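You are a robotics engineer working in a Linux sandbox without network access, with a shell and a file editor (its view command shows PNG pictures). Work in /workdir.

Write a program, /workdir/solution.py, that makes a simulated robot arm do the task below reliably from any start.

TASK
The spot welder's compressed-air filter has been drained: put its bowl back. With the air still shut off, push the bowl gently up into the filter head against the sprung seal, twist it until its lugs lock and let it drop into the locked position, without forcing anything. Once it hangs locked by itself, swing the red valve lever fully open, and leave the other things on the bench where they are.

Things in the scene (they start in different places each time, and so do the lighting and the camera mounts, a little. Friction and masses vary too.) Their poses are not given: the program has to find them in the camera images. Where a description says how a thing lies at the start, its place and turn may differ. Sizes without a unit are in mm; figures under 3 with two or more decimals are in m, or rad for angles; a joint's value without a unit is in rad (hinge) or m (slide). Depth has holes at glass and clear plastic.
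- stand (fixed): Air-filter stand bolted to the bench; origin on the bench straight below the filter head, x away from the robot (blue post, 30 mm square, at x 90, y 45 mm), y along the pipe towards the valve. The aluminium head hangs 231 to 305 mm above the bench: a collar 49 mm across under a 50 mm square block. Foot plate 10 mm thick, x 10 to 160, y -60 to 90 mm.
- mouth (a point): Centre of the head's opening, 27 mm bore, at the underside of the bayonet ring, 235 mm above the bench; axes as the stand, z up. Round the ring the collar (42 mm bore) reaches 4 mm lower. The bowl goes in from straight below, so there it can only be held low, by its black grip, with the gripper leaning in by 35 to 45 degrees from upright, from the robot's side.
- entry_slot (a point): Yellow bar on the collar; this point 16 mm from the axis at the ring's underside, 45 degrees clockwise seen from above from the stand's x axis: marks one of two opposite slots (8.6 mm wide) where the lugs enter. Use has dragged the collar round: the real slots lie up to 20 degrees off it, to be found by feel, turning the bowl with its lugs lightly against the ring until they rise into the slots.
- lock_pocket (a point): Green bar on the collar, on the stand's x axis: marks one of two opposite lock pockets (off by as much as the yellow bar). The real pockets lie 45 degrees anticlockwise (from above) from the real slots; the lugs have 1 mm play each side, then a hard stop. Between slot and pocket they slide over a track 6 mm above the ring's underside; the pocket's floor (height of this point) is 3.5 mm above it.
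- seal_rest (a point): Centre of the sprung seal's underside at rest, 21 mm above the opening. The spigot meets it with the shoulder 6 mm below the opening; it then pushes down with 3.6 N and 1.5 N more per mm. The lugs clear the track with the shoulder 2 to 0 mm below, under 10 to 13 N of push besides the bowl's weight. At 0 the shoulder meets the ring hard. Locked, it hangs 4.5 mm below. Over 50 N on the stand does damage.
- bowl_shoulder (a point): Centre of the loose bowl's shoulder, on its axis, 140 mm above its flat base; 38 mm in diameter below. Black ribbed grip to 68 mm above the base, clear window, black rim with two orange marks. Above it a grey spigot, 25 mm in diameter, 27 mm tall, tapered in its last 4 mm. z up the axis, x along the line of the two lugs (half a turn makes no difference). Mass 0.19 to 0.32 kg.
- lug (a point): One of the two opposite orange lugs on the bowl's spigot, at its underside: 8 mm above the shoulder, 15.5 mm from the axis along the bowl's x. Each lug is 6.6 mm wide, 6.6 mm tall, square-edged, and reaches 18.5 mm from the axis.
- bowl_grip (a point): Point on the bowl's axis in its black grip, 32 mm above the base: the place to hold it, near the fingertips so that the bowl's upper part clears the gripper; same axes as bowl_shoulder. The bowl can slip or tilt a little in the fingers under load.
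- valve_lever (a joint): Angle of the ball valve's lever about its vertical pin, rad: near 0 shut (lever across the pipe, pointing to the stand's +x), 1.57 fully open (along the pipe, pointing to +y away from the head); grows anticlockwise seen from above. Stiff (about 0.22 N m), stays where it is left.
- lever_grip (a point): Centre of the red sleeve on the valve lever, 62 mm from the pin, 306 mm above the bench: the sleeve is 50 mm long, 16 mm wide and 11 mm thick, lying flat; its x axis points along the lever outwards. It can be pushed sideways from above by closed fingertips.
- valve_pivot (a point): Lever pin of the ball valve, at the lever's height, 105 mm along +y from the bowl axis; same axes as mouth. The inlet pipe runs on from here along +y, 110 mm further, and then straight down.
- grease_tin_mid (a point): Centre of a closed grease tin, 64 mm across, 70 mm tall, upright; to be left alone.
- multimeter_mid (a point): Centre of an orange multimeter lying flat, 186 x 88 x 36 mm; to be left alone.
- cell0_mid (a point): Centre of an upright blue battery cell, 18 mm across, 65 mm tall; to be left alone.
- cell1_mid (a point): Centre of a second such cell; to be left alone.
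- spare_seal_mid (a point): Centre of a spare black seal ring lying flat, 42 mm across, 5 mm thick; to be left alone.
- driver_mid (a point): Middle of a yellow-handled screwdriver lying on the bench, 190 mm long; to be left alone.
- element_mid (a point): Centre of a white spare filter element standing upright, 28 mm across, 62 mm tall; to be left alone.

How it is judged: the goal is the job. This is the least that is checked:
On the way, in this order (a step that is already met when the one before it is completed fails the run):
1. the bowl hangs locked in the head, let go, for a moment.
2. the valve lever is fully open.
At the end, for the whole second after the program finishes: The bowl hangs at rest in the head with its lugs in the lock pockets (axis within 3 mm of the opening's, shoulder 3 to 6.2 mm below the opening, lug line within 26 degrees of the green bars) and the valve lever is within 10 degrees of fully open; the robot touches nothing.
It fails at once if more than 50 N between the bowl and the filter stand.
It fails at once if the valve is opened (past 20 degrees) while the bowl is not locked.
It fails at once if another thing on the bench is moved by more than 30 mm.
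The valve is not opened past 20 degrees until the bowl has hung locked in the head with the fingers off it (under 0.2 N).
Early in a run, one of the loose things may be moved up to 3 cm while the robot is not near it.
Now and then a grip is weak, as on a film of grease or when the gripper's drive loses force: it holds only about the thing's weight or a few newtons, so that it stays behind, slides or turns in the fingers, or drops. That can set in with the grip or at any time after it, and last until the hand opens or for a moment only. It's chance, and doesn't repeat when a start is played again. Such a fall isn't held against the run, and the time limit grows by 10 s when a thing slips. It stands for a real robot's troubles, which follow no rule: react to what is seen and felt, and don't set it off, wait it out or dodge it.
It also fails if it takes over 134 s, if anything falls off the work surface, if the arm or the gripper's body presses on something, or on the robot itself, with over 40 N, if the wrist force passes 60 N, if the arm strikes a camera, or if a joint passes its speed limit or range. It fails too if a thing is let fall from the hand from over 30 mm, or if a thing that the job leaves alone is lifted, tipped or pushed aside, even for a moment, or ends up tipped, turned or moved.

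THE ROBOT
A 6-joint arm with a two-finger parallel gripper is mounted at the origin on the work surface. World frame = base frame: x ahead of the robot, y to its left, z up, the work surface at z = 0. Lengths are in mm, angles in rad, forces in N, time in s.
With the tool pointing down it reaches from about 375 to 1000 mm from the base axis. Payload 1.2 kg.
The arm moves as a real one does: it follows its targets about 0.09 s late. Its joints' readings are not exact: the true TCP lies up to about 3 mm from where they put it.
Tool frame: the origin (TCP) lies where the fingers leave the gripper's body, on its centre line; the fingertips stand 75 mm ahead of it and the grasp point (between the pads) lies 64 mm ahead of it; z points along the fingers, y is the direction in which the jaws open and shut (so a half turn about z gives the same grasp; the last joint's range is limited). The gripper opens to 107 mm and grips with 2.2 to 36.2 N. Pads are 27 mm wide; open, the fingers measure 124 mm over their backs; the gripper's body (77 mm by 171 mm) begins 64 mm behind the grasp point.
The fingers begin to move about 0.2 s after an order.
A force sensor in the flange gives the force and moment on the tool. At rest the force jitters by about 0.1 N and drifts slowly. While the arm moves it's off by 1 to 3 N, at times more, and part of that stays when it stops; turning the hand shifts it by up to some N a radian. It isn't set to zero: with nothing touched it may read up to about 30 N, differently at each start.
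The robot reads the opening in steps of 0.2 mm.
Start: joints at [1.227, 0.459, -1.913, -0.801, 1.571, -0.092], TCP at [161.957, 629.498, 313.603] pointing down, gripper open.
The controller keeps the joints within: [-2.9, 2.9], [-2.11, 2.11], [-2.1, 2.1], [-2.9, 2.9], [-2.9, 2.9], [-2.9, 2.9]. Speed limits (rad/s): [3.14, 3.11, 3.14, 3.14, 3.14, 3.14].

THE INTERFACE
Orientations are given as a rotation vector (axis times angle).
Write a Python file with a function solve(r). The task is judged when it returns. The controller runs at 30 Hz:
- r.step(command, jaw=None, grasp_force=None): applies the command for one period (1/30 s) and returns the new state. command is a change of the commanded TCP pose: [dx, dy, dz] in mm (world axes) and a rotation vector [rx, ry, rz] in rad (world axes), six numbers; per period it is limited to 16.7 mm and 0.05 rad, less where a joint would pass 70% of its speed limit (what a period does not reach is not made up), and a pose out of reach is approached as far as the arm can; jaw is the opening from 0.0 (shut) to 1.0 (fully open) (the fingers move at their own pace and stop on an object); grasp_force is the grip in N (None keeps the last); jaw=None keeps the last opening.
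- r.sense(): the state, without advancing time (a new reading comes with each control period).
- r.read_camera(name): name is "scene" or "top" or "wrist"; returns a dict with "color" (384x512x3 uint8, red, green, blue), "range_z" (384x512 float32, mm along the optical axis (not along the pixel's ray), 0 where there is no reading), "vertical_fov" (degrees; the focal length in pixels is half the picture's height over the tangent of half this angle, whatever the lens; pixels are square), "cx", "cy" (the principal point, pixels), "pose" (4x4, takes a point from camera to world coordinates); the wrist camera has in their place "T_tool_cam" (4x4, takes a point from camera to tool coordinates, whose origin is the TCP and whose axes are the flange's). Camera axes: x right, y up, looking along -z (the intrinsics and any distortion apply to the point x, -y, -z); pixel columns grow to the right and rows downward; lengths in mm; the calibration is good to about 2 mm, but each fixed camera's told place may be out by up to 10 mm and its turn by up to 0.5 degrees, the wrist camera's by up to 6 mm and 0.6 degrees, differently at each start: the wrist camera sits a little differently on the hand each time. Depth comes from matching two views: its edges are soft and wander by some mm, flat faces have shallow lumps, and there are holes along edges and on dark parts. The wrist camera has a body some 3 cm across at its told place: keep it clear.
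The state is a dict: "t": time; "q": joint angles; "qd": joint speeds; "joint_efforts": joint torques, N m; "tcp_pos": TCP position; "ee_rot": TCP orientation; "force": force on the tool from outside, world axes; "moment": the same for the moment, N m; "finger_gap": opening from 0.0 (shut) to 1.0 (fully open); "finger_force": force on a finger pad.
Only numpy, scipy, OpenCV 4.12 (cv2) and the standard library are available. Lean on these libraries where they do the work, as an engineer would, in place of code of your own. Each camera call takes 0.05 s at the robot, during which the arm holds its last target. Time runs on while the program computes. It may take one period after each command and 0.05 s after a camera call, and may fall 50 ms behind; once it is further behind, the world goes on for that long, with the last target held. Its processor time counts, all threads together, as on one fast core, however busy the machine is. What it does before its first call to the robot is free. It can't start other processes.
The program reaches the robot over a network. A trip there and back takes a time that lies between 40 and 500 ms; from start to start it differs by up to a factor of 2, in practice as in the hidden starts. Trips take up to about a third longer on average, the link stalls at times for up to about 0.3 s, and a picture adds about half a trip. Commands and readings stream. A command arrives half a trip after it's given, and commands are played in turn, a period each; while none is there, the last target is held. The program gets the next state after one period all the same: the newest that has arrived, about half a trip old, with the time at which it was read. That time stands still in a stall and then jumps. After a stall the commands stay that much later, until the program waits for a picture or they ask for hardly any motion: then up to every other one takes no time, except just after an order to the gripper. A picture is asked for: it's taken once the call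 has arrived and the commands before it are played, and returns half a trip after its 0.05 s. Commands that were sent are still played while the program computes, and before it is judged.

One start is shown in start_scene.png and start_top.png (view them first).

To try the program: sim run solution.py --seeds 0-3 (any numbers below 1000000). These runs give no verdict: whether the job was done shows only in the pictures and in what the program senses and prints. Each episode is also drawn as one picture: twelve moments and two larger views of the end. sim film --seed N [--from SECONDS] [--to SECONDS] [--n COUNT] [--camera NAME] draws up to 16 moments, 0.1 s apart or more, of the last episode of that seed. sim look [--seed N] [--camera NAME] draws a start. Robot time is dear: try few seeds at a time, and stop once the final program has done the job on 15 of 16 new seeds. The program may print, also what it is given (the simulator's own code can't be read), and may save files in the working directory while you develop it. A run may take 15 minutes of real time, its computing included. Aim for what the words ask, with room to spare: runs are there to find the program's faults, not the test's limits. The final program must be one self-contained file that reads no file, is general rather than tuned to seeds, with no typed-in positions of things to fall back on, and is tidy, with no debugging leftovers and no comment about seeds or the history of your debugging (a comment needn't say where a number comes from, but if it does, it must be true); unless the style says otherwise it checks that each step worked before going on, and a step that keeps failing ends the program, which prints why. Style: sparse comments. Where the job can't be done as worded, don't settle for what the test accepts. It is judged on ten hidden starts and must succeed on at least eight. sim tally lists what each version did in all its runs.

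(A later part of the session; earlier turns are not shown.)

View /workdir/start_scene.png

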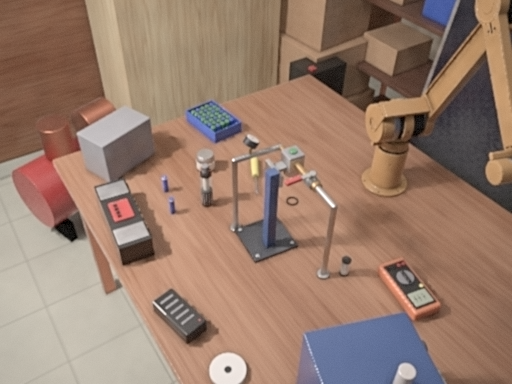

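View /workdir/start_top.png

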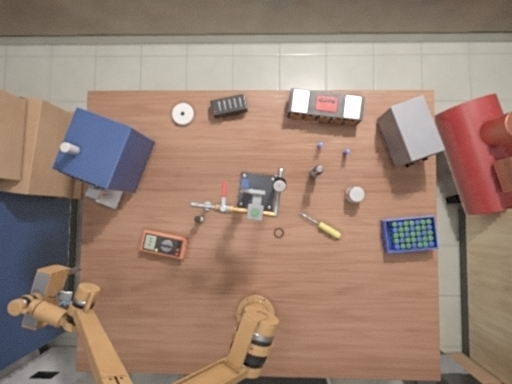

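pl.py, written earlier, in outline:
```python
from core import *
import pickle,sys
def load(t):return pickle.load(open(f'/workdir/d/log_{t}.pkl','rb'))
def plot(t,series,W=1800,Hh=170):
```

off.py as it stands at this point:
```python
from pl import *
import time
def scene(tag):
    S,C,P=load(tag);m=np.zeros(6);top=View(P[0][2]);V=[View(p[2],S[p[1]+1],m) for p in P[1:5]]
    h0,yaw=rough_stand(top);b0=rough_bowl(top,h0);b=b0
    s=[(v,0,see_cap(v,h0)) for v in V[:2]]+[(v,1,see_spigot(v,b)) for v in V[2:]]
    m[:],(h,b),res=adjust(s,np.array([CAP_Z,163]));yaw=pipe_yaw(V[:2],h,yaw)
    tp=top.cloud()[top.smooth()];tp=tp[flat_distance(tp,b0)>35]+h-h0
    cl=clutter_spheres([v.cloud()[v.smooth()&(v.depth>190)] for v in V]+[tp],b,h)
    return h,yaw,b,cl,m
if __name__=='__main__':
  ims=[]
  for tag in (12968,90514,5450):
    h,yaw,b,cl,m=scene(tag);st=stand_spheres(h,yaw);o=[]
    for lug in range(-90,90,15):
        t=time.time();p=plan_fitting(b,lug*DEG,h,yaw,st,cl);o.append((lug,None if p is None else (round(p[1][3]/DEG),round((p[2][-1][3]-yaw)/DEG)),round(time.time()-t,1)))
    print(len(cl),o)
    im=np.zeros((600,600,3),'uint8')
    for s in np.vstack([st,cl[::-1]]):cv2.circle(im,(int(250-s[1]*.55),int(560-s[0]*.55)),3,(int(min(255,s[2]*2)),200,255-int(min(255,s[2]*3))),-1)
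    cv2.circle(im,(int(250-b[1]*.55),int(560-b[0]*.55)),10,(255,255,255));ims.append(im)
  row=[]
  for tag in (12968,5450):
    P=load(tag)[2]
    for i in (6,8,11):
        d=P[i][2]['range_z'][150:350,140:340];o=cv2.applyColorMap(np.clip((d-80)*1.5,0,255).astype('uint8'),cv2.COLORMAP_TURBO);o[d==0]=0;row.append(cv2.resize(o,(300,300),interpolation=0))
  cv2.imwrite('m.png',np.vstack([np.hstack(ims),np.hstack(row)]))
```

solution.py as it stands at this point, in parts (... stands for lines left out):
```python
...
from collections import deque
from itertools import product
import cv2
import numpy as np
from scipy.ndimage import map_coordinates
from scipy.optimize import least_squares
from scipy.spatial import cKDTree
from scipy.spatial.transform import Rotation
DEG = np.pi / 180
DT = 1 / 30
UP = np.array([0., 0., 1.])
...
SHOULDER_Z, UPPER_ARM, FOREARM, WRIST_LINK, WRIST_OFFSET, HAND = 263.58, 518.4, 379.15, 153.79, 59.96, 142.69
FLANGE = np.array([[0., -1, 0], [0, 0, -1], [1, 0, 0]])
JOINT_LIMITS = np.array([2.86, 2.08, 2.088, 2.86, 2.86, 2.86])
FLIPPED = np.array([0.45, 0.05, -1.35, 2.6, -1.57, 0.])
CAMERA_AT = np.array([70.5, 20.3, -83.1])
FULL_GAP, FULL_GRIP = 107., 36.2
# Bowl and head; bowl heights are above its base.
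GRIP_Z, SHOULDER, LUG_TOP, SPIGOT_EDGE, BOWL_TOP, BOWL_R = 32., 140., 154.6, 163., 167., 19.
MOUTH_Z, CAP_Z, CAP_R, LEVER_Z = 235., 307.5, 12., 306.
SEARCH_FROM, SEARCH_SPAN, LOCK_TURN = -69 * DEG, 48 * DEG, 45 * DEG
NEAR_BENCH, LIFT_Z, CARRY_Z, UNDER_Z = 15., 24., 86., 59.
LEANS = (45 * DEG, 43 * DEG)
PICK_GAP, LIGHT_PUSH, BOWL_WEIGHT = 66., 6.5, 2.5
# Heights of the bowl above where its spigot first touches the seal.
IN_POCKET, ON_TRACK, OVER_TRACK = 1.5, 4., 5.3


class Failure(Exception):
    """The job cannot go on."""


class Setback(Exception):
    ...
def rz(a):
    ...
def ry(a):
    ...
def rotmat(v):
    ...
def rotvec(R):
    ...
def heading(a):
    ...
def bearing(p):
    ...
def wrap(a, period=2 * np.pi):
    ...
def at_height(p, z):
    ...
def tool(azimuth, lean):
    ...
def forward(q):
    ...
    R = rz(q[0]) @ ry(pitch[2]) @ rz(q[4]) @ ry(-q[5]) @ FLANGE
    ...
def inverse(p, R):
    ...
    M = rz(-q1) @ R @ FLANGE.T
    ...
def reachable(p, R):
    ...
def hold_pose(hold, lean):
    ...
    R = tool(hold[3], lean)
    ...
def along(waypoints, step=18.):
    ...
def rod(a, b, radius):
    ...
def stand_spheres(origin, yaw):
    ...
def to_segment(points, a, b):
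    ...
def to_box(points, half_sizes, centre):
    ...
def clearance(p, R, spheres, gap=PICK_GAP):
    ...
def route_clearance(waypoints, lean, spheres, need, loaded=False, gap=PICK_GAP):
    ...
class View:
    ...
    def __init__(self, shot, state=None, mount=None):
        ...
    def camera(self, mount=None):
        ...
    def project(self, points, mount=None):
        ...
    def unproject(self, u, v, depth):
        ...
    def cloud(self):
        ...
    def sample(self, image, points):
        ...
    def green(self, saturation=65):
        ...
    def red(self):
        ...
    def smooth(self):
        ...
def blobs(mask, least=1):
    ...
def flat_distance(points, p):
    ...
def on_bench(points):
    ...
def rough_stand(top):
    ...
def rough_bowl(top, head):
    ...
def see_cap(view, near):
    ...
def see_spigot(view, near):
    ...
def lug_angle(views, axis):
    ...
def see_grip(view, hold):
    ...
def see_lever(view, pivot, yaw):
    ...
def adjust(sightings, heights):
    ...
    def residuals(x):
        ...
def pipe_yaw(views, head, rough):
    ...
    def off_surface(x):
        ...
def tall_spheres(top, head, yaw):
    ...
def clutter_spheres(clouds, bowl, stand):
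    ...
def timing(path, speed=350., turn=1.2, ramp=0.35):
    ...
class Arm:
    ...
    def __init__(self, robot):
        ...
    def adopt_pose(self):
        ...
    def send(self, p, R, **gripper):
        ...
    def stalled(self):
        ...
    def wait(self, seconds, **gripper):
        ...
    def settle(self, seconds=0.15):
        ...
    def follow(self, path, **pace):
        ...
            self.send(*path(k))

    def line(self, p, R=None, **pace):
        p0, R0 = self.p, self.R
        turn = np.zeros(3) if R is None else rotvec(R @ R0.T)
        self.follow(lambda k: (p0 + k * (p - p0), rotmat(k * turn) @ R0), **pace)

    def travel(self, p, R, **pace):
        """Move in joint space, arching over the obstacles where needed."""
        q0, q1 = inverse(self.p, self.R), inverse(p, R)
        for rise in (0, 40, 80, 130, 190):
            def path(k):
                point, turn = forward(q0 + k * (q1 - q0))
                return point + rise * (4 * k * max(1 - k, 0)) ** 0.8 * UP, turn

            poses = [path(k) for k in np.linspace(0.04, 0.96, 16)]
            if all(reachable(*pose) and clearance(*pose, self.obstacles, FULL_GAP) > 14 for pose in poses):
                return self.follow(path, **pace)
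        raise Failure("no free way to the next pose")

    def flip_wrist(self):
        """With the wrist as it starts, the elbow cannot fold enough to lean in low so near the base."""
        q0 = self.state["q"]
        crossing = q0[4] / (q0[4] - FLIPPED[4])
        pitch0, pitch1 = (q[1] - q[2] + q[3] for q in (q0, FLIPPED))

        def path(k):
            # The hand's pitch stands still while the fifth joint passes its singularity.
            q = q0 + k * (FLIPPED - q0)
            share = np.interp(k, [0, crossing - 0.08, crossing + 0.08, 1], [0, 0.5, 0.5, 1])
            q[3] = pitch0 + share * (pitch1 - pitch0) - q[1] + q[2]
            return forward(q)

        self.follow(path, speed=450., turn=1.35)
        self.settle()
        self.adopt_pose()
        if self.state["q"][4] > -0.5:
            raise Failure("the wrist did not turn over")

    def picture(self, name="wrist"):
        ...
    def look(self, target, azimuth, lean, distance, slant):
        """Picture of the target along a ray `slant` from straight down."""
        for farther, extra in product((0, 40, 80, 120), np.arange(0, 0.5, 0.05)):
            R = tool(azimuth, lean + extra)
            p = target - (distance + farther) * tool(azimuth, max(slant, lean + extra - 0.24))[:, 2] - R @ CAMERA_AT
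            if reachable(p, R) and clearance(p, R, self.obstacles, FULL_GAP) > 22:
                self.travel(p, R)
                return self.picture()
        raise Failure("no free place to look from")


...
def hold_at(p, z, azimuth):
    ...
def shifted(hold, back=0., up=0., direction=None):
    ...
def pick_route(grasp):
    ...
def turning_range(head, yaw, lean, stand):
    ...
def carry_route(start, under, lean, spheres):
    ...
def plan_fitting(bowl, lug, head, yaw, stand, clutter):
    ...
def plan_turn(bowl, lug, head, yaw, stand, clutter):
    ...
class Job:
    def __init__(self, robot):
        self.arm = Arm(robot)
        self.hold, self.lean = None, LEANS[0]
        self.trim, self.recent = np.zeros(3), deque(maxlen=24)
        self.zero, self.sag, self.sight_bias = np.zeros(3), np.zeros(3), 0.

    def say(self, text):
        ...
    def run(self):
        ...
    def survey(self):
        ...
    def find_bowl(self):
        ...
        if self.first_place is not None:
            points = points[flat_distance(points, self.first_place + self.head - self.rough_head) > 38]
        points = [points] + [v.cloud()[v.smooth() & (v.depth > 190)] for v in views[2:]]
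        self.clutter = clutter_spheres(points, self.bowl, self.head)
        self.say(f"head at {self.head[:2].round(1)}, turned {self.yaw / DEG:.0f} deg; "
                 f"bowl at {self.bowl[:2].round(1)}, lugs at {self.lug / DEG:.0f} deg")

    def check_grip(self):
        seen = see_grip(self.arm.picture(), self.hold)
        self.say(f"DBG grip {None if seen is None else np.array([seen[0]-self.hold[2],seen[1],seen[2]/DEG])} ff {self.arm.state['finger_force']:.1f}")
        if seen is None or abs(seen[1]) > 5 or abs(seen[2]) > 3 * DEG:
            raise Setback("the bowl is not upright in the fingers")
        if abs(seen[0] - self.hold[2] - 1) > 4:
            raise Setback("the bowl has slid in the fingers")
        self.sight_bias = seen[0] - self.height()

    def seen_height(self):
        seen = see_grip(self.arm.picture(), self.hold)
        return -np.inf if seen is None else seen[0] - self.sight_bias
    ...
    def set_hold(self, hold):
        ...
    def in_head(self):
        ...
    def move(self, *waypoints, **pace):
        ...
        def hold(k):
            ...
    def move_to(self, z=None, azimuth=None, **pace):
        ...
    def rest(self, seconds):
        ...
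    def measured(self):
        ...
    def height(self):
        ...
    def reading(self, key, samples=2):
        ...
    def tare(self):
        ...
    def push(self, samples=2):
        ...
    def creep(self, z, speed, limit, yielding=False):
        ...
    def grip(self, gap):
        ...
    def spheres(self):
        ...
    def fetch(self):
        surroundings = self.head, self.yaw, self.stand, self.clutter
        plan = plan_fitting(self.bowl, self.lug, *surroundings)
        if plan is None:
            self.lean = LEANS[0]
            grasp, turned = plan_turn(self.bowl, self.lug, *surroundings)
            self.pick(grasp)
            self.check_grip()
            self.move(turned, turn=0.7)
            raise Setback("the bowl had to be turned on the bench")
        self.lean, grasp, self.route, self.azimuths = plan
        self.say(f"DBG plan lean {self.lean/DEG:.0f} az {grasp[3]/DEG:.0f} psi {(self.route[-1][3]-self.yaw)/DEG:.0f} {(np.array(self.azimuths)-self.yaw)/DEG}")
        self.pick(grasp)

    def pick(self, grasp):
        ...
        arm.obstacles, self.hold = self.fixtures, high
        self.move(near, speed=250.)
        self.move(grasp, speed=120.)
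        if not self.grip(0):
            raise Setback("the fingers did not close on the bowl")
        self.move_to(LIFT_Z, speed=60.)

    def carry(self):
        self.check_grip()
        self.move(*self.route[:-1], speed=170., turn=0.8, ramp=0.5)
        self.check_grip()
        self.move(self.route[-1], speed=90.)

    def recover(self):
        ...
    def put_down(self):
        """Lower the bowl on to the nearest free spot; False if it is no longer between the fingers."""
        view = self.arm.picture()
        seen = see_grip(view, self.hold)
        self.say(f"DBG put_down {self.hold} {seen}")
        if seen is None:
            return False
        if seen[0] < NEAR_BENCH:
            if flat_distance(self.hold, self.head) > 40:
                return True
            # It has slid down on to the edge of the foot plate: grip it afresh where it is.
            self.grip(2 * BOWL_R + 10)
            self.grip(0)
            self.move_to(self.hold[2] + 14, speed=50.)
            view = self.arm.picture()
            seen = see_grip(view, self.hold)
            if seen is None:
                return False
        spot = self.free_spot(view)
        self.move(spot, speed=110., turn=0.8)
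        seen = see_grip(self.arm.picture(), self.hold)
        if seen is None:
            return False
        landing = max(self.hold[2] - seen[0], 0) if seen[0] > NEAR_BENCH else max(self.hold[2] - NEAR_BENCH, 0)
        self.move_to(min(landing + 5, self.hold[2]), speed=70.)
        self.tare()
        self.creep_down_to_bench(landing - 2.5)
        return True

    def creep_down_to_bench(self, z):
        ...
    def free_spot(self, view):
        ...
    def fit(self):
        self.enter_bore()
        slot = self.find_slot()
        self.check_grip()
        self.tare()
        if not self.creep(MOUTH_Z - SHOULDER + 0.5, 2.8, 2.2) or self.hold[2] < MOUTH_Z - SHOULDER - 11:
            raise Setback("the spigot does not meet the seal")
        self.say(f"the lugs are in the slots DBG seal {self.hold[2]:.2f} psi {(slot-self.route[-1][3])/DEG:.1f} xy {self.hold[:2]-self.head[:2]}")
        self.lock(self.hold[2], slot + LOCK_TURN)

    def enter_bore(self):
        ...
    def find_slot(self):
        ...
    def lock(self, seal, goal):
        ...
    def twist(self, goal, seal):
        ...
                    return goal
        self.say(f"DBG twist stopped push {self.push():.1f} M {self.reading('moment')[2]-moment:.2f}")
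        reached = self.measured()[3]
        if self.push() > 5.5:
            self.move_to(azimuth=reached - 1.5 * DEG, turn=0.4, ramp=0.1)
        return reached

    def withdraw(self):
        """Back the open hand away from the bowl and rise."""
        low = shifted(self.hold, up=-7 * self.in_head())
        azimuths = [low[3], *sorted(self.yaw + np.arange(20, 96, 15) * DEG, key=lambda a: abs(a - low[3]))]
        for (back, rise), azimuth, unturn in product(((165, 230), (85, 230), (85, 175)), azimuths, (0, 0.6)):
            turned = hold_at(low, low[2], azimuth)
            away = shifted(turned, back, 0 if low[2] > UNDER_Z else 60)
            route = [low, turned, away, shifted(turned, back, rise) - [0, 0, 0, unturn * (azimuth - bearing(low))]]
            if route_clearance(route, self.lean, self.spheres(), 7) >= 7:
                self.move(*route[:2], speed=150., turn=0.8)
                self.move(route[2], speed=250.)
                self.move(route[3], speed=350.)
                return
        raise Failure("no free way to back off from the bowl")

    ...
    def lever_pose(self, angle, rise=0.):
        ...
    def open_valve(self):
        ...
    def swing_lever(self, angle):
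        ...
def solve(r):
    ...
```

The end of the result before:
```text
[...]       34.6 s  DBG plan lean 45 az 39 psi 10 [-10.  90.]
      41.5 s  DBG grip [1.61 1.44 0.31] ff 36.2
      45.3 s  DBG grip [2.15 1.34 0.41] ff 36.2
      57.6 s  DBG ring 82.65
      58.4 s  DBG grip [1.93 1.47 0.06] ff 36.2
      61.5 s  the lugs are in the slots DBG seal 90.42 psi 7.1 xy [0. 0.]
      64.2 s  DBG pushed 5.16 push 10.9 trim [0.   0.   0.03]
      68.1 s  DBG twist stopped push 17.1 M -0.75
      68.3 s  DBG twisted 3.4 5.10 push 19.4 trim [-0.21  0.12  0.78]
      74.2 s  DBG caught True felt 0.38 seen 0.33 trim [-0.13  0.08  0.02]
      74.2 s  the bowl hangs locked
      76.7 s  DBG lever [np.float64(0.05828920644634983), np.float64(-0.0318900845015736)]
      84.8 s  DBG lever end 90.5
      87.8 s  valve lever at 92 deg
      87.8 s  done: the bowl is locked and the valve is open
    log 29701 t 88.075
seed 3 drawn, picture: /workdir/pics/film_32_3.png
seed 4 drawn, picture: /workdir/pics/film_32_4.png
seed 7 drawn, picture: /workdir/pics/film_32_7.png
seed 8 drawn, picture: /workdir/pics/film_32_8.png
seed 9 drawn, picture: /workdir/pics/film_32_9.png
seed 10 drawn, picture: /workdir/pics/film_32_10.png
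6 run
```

```bash
cd /workdir; python3 pl.py 92391 40 52 29701 61.5 73; python3 - <<'E'
from pl import *
S,C,P=load(5490);top=View(P[0][2]);h,y=rough_stand(top);b=rough_bowl(top,h);print(h,y/DEG,b,S[-1]['q'],len(P))
O=np.vstack([stand_spheres(h,y),tall_spheres(top,h,y)])
R=tool(bearing(b)+.85,.15)
for extra in np.arange(0,.5,.05):
    R=tool(bearing(b)+.85,.15+extra);p=b-215*tool(bearing(b)+.85,max(0,.15+extra-.24))[:,2]-R@CAMERA_AT;print(inverse(p,R),reachable(p,R),clearance(p,R,O,107))
    if reachable(p,R):break
q0=S[-1]['q'];q1=inverse(p,R)
for k in np.linspace(0,1,12):print(q0+k*(q1-q0),clearance(*forward(q0+k*(q1-q0)),O,107))
E
```

View /workdir/m.png

```text
[491.92   4.   307.5 ] 6.4660206218132075 [ 593.09 -184.9   167.  ] [-0.46  0.41 -1.6   2.42 -2.22 -1.12] 3
[-0.34  1.06 -0.65  2.91 -1.69 -0.89] False 22.54884140692897
[-0.35  1.05 -0.65  2.89 -1.73 -0.89] False 22.54884140692897
[-0.35  1.03 -0.67  2.85 -1.77 -0.89] True 22.54884140692897
[-0.46  0.41 -1.6   2.42 -2.22 -1.12] 51.479973442039494
[-0.45  0.47 -1.52  2.46 -2.18 -1.1 ] 35.90378183260363
[-0.44  0.52 -1.43  2.5  -2.14 -1.08] 27.57239954195225
[-0.43  0.58 -1.35  2.54 -2.09 -1.05] 31.68228846949149
[-0.42  0.63 -1.26  2.58 -2.05 -1.03] 22.38884912858508
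[-0.41  0.69 -1.18  2.62 -2.01 -1.01] -3.981668139909427
[-0.4   0.75 -1.09  2.65 -1.97 -0.99] -24.0
[-0.39  0.8  -1.01  2.69 -1.93 -0.97] -11.172154805258785
[-0.38  0.86 -0.93  2.73 -1.89 -0.95] 6.103652024678823
[-0.37  0.92 -0.84  2.77 -1.85 -0.93] 13.917259918894018
[-0.36  0.97 -0.76  2.81 -1.81 -0.91] 14.02403323217441
[-0.35  1.03 -0.67  2.85 -1.77 -0.89] 22.54884140692903
```

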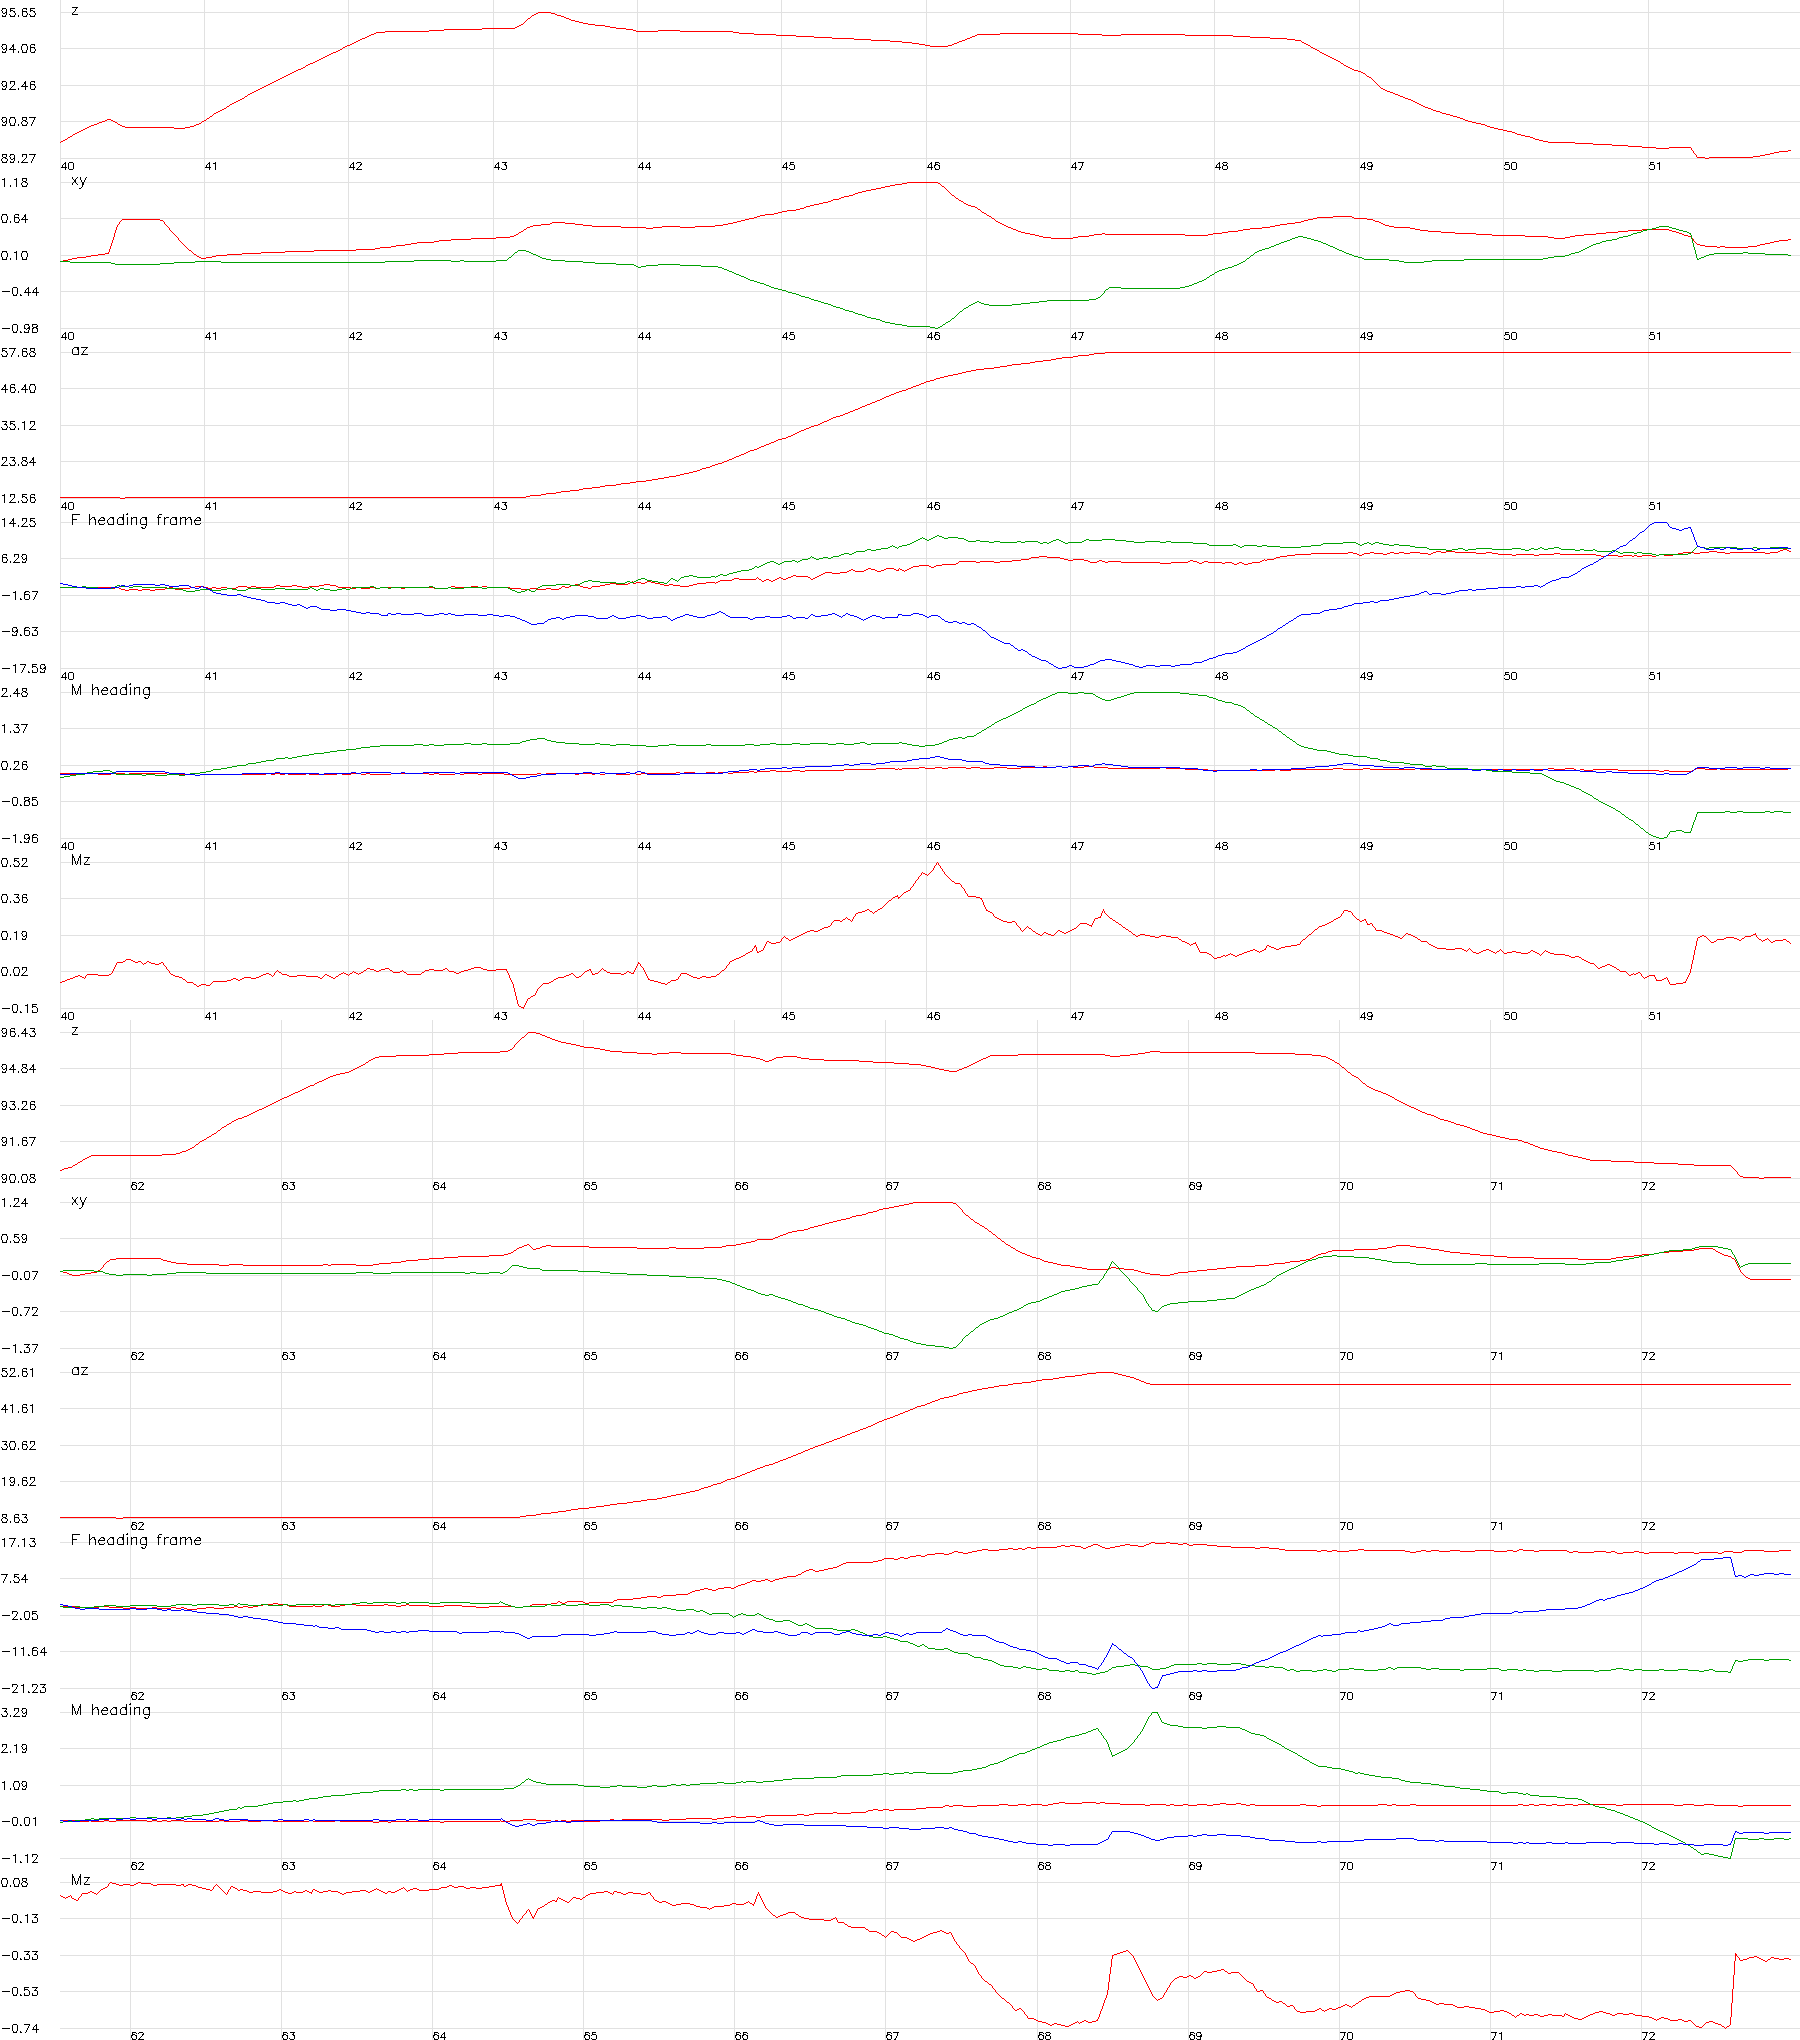

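```bash
cd /workdir; python3 - <<'E'
s=open('core.py').read()
a=s.index('    def travel');b=s.index('    def flip_wrist')
s=s[:a]+'''    def way_to(self, p, R):
        """A free path in joint space, arching over the obstacles where needed, or None."""
        q0, q1 = inverse(self.p, self.R), inverse(p, R)
        for arch in (0, 0.06, 0.12, 0.2, 0.3):
            def path(k):
                return forward(q0 + k * (q1 - q0) - [0, arch * (1 - (2 * k - 1) ** 4), 0, 0, 0, 0])

            if all(clearance(*path(k), self.obstacles, FULL_GAP) > 14 for k in np.linspace(0.05, 0.95, 16)):
                return path
        return None

    def travel(self, p, R):
        path = self.way_to(p, R) if reachable(p, R) else None
        if path is None:
            raise Failure("no free way to the next pose")
        self.follow(path)

'''+s[b:]
s=s.replace('''            if reachable(p, R) and clearance(p, R, self.obstacles, FULL_GAP) > 22:
                self.travel(p, R)
                return self.picture()
''','''            path = reachable(p, R) and clearance(p, R, self.obstacles, FULL_GAP) > 22 and self.way_to(p, R)
            if path:
                self.follow(path)
                return self.picture()
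''')
s=s.replace('''# Heights of the bowl above where its spigot first touches the seal.
IN_POCKET, ON_TRACK, OVER_TRACK = 1.5, 4., 5.3''','''# Heights of the bowl above where its spigot first touches the seal, and how far the arm's
# height readings fall behind the truth per radian of twist.
IN_POCKET, ON_TRACK, OVER_TRACK, TWIST_DRIFT = 1.5, 4., 5.1, 1.1''')
open('core.py','w').write(s)
s=open('job.py').read()
a=s.index('    def lock(');b=s.index('    def withdraw')
s=s[:a]+'''    def lock(self, goal):
        """Push against the seal, twist, let the lugs down and let go; go on from there if they are on the track."""
        for _ in range(5):
            self.creep(self.seal() + OVER_TRACK, 3., 19.)
            self.rest(0.5)
            self.say(f"DBG pushed {self.height()-self.seal():.2f} push {self.push(5):.1f} trim {self.trim}")
            reached = self.twist(min(goal, self.azimuths[1])) if self.push(5) > 7 else self.hold[3]
            seal = self.seal()
            self.say(f"DBG twisted {(goal-reached)/DEG:.1f} {self.height()-seal:.2f} push {self.push(5):.1f} trim {self.trim}")
            caught = self.creep(seal - 4, 1.7, -1.5)
            felt = self.hold[2] - seal
            if not caught and self.seen_height() < seal - 1.5:
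                raise Setback("the lugs did not catch")
            self.grip(PICK_GAP)
            self.rest(0.4)
            level = self.seen_height() - seal
            self.say(f"DBG caught {caught} felt {felt:.2f} seen {level:.2f} trim {self.trim}")
            if level < -3:
                raise Setback("the bowl did not stay in the head")
            if caught and abs(level - felt) < 2:
                level = (level + felt) / 2
            if level < (IN_POCKET + ON_TRACK) / 2 - 0.2:
                return
            self.say("the lugs rest on the track: twisting on with a new grip")
            remaining = max(goal - reached, 6 * DEG)
            self.move_to(azimuth=max(min(self.hold[3], self.azimuths[1] - remaining), self.azimuths[0]), turn=0.8)
            self.move_to(self.seal() + ON_TRACK, speed=20., ramp=0.1)
            self.rest(0.4)
            self.tare()
            self.zero[2] -= BOWL_WEIGHT
            self.grip(0)
            goal = self.hold[3] + remaining
        raise Failure("the lugs do not drop into their pockets")

    def seal(self):
        """Height of the hold, at its present azimuth, at which the spigot touches the seal."""
        return self.touch[2] - TWIST_DRIFT * (self.hold[3] - self.touch[3])

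    def twist(self, goal):
        """Turn towards the goal, slowly at both ends; returns the azimuth up to which the bowl came along."""
        arm, start, depth, arrived = self.arm, self.hold[3], self.hold[2] - self.seal(), None
        while self.push() > 5.5 and self.reading("moment")[2] > self.reading("moment", 45)[2] - 0.6:
            left = goal - self.hold[3]
            rate = np.clip(2 * (min(self.hold[3] - start, left) - 2 * DEG), 6 * DEG, 16 * DEG)
            if arm.stalled():
                rate = 0
            else:
                depth += 0.15 * (np.clip(self.push(), 10.5, 13.5) - self.push()) * DT
                depth = np.clip(depth, ON_TRACK + 0.2, OVER_TRACK + 0.8)
            self.set_hold(hold_at(self.hold, self.seal() + depth, self.hold[3] + min(left, rate * DT)))
            if left < 1e-6:
                arrived = arrived or arm.state["t"]
                if self.measured()[3] > goal - 0.7 * DEG or arm.state["t"] > arrived + 1.2:
                    return goal
        self.say(f"DBG twist stopped push {self.push():.1f}")
        reached = self.measured()[3]
        if self.push() > 5.5:
            self.move_to(azimuth=reached - 1.5 * DEG, turn=0.4, ramp=0.1)
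        return reached

'''+s[b:]
s=s.replace("        self.lock(self.hold[2], slot + LOCK_TURN)","        self.touch = self.hold\n        self.lock(slot + LOCK_TURN)")
s=s.replace('''    def check_grip(self):''','''    def check_grip(self, fresh=False):''')
s=s.replace('''        if abs(seen[0] - self.hold[2] - 1) > 4:
            raise Setback("the bowl has slid in the fingers")
        self.sight_bias = seen[0] - self.height()
''','''        bias = seen[0] - self.height()
        if abs(bias - self.sight_bias) > (4.5 if fresh else 2.5):
            raise Setback("the bowl has slid in the fingers")
        self.sight_bias = bias
''')
s=s.replace("np.zeros(3), np.zeros(3), 0.\n","np.zeros(3), np.zeros(3), 2.\n")
s=s.replace('''    def carry(self):
        self.check_grip()''','''    def carry(self):
        self.check_grip(fresh=True)''').replace('''            self.check_grip()
            self.move(turned''','''            self.check_grip(fresh=True)
            self.move(turned''')
s=s.replace('''        landing = max(self.hold[2] - seen[0], 0) if seen[0] > NEAR_BENCH else max(self.hold[2] - NEAR_BENCH, 0)
''','''        landing = max(self.hold[2] - max(seen[0], NEAR_BENCH) + self.sight_bias, 0)
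''')
open('job.py','w').write(s)
E
cat core.py job.py > solution.py; python3 - <<'E'
from off import *
h,yaw,b,cl,m=scene(29701);S,C,P=load(29701);p=P[6];v=View(p[2],S[p[1]+1],m);pts=v.cloud()
near=(flat_distance(pts,b)<27)&(pts[...,2]<12)&v.smooth();print(near.sum(),(near&(pts[...,2]>7)).sum(),(near&(v.val<55)).sum(),np.percentile(pts[near][:,2],[1,50,99]),(flat_distance(cl,b)<27).sum(),np.percentile(v.val[near],[1,10,50]))
o=v.rgb[...,::-1].copy();o[(pts[...,2]<12)&((pts[...,2]>7)|(v.val<55))&v.smooth()]=(255,0,255);cv2.imwrite('m.png',cv2.resize(o,None,fx=2,fy=2))
E
```

View /workdir/m.png

```text
1976 0 84 [-2.6  -1.43 -0.29] 0 [ 46.  67. 158.]
```

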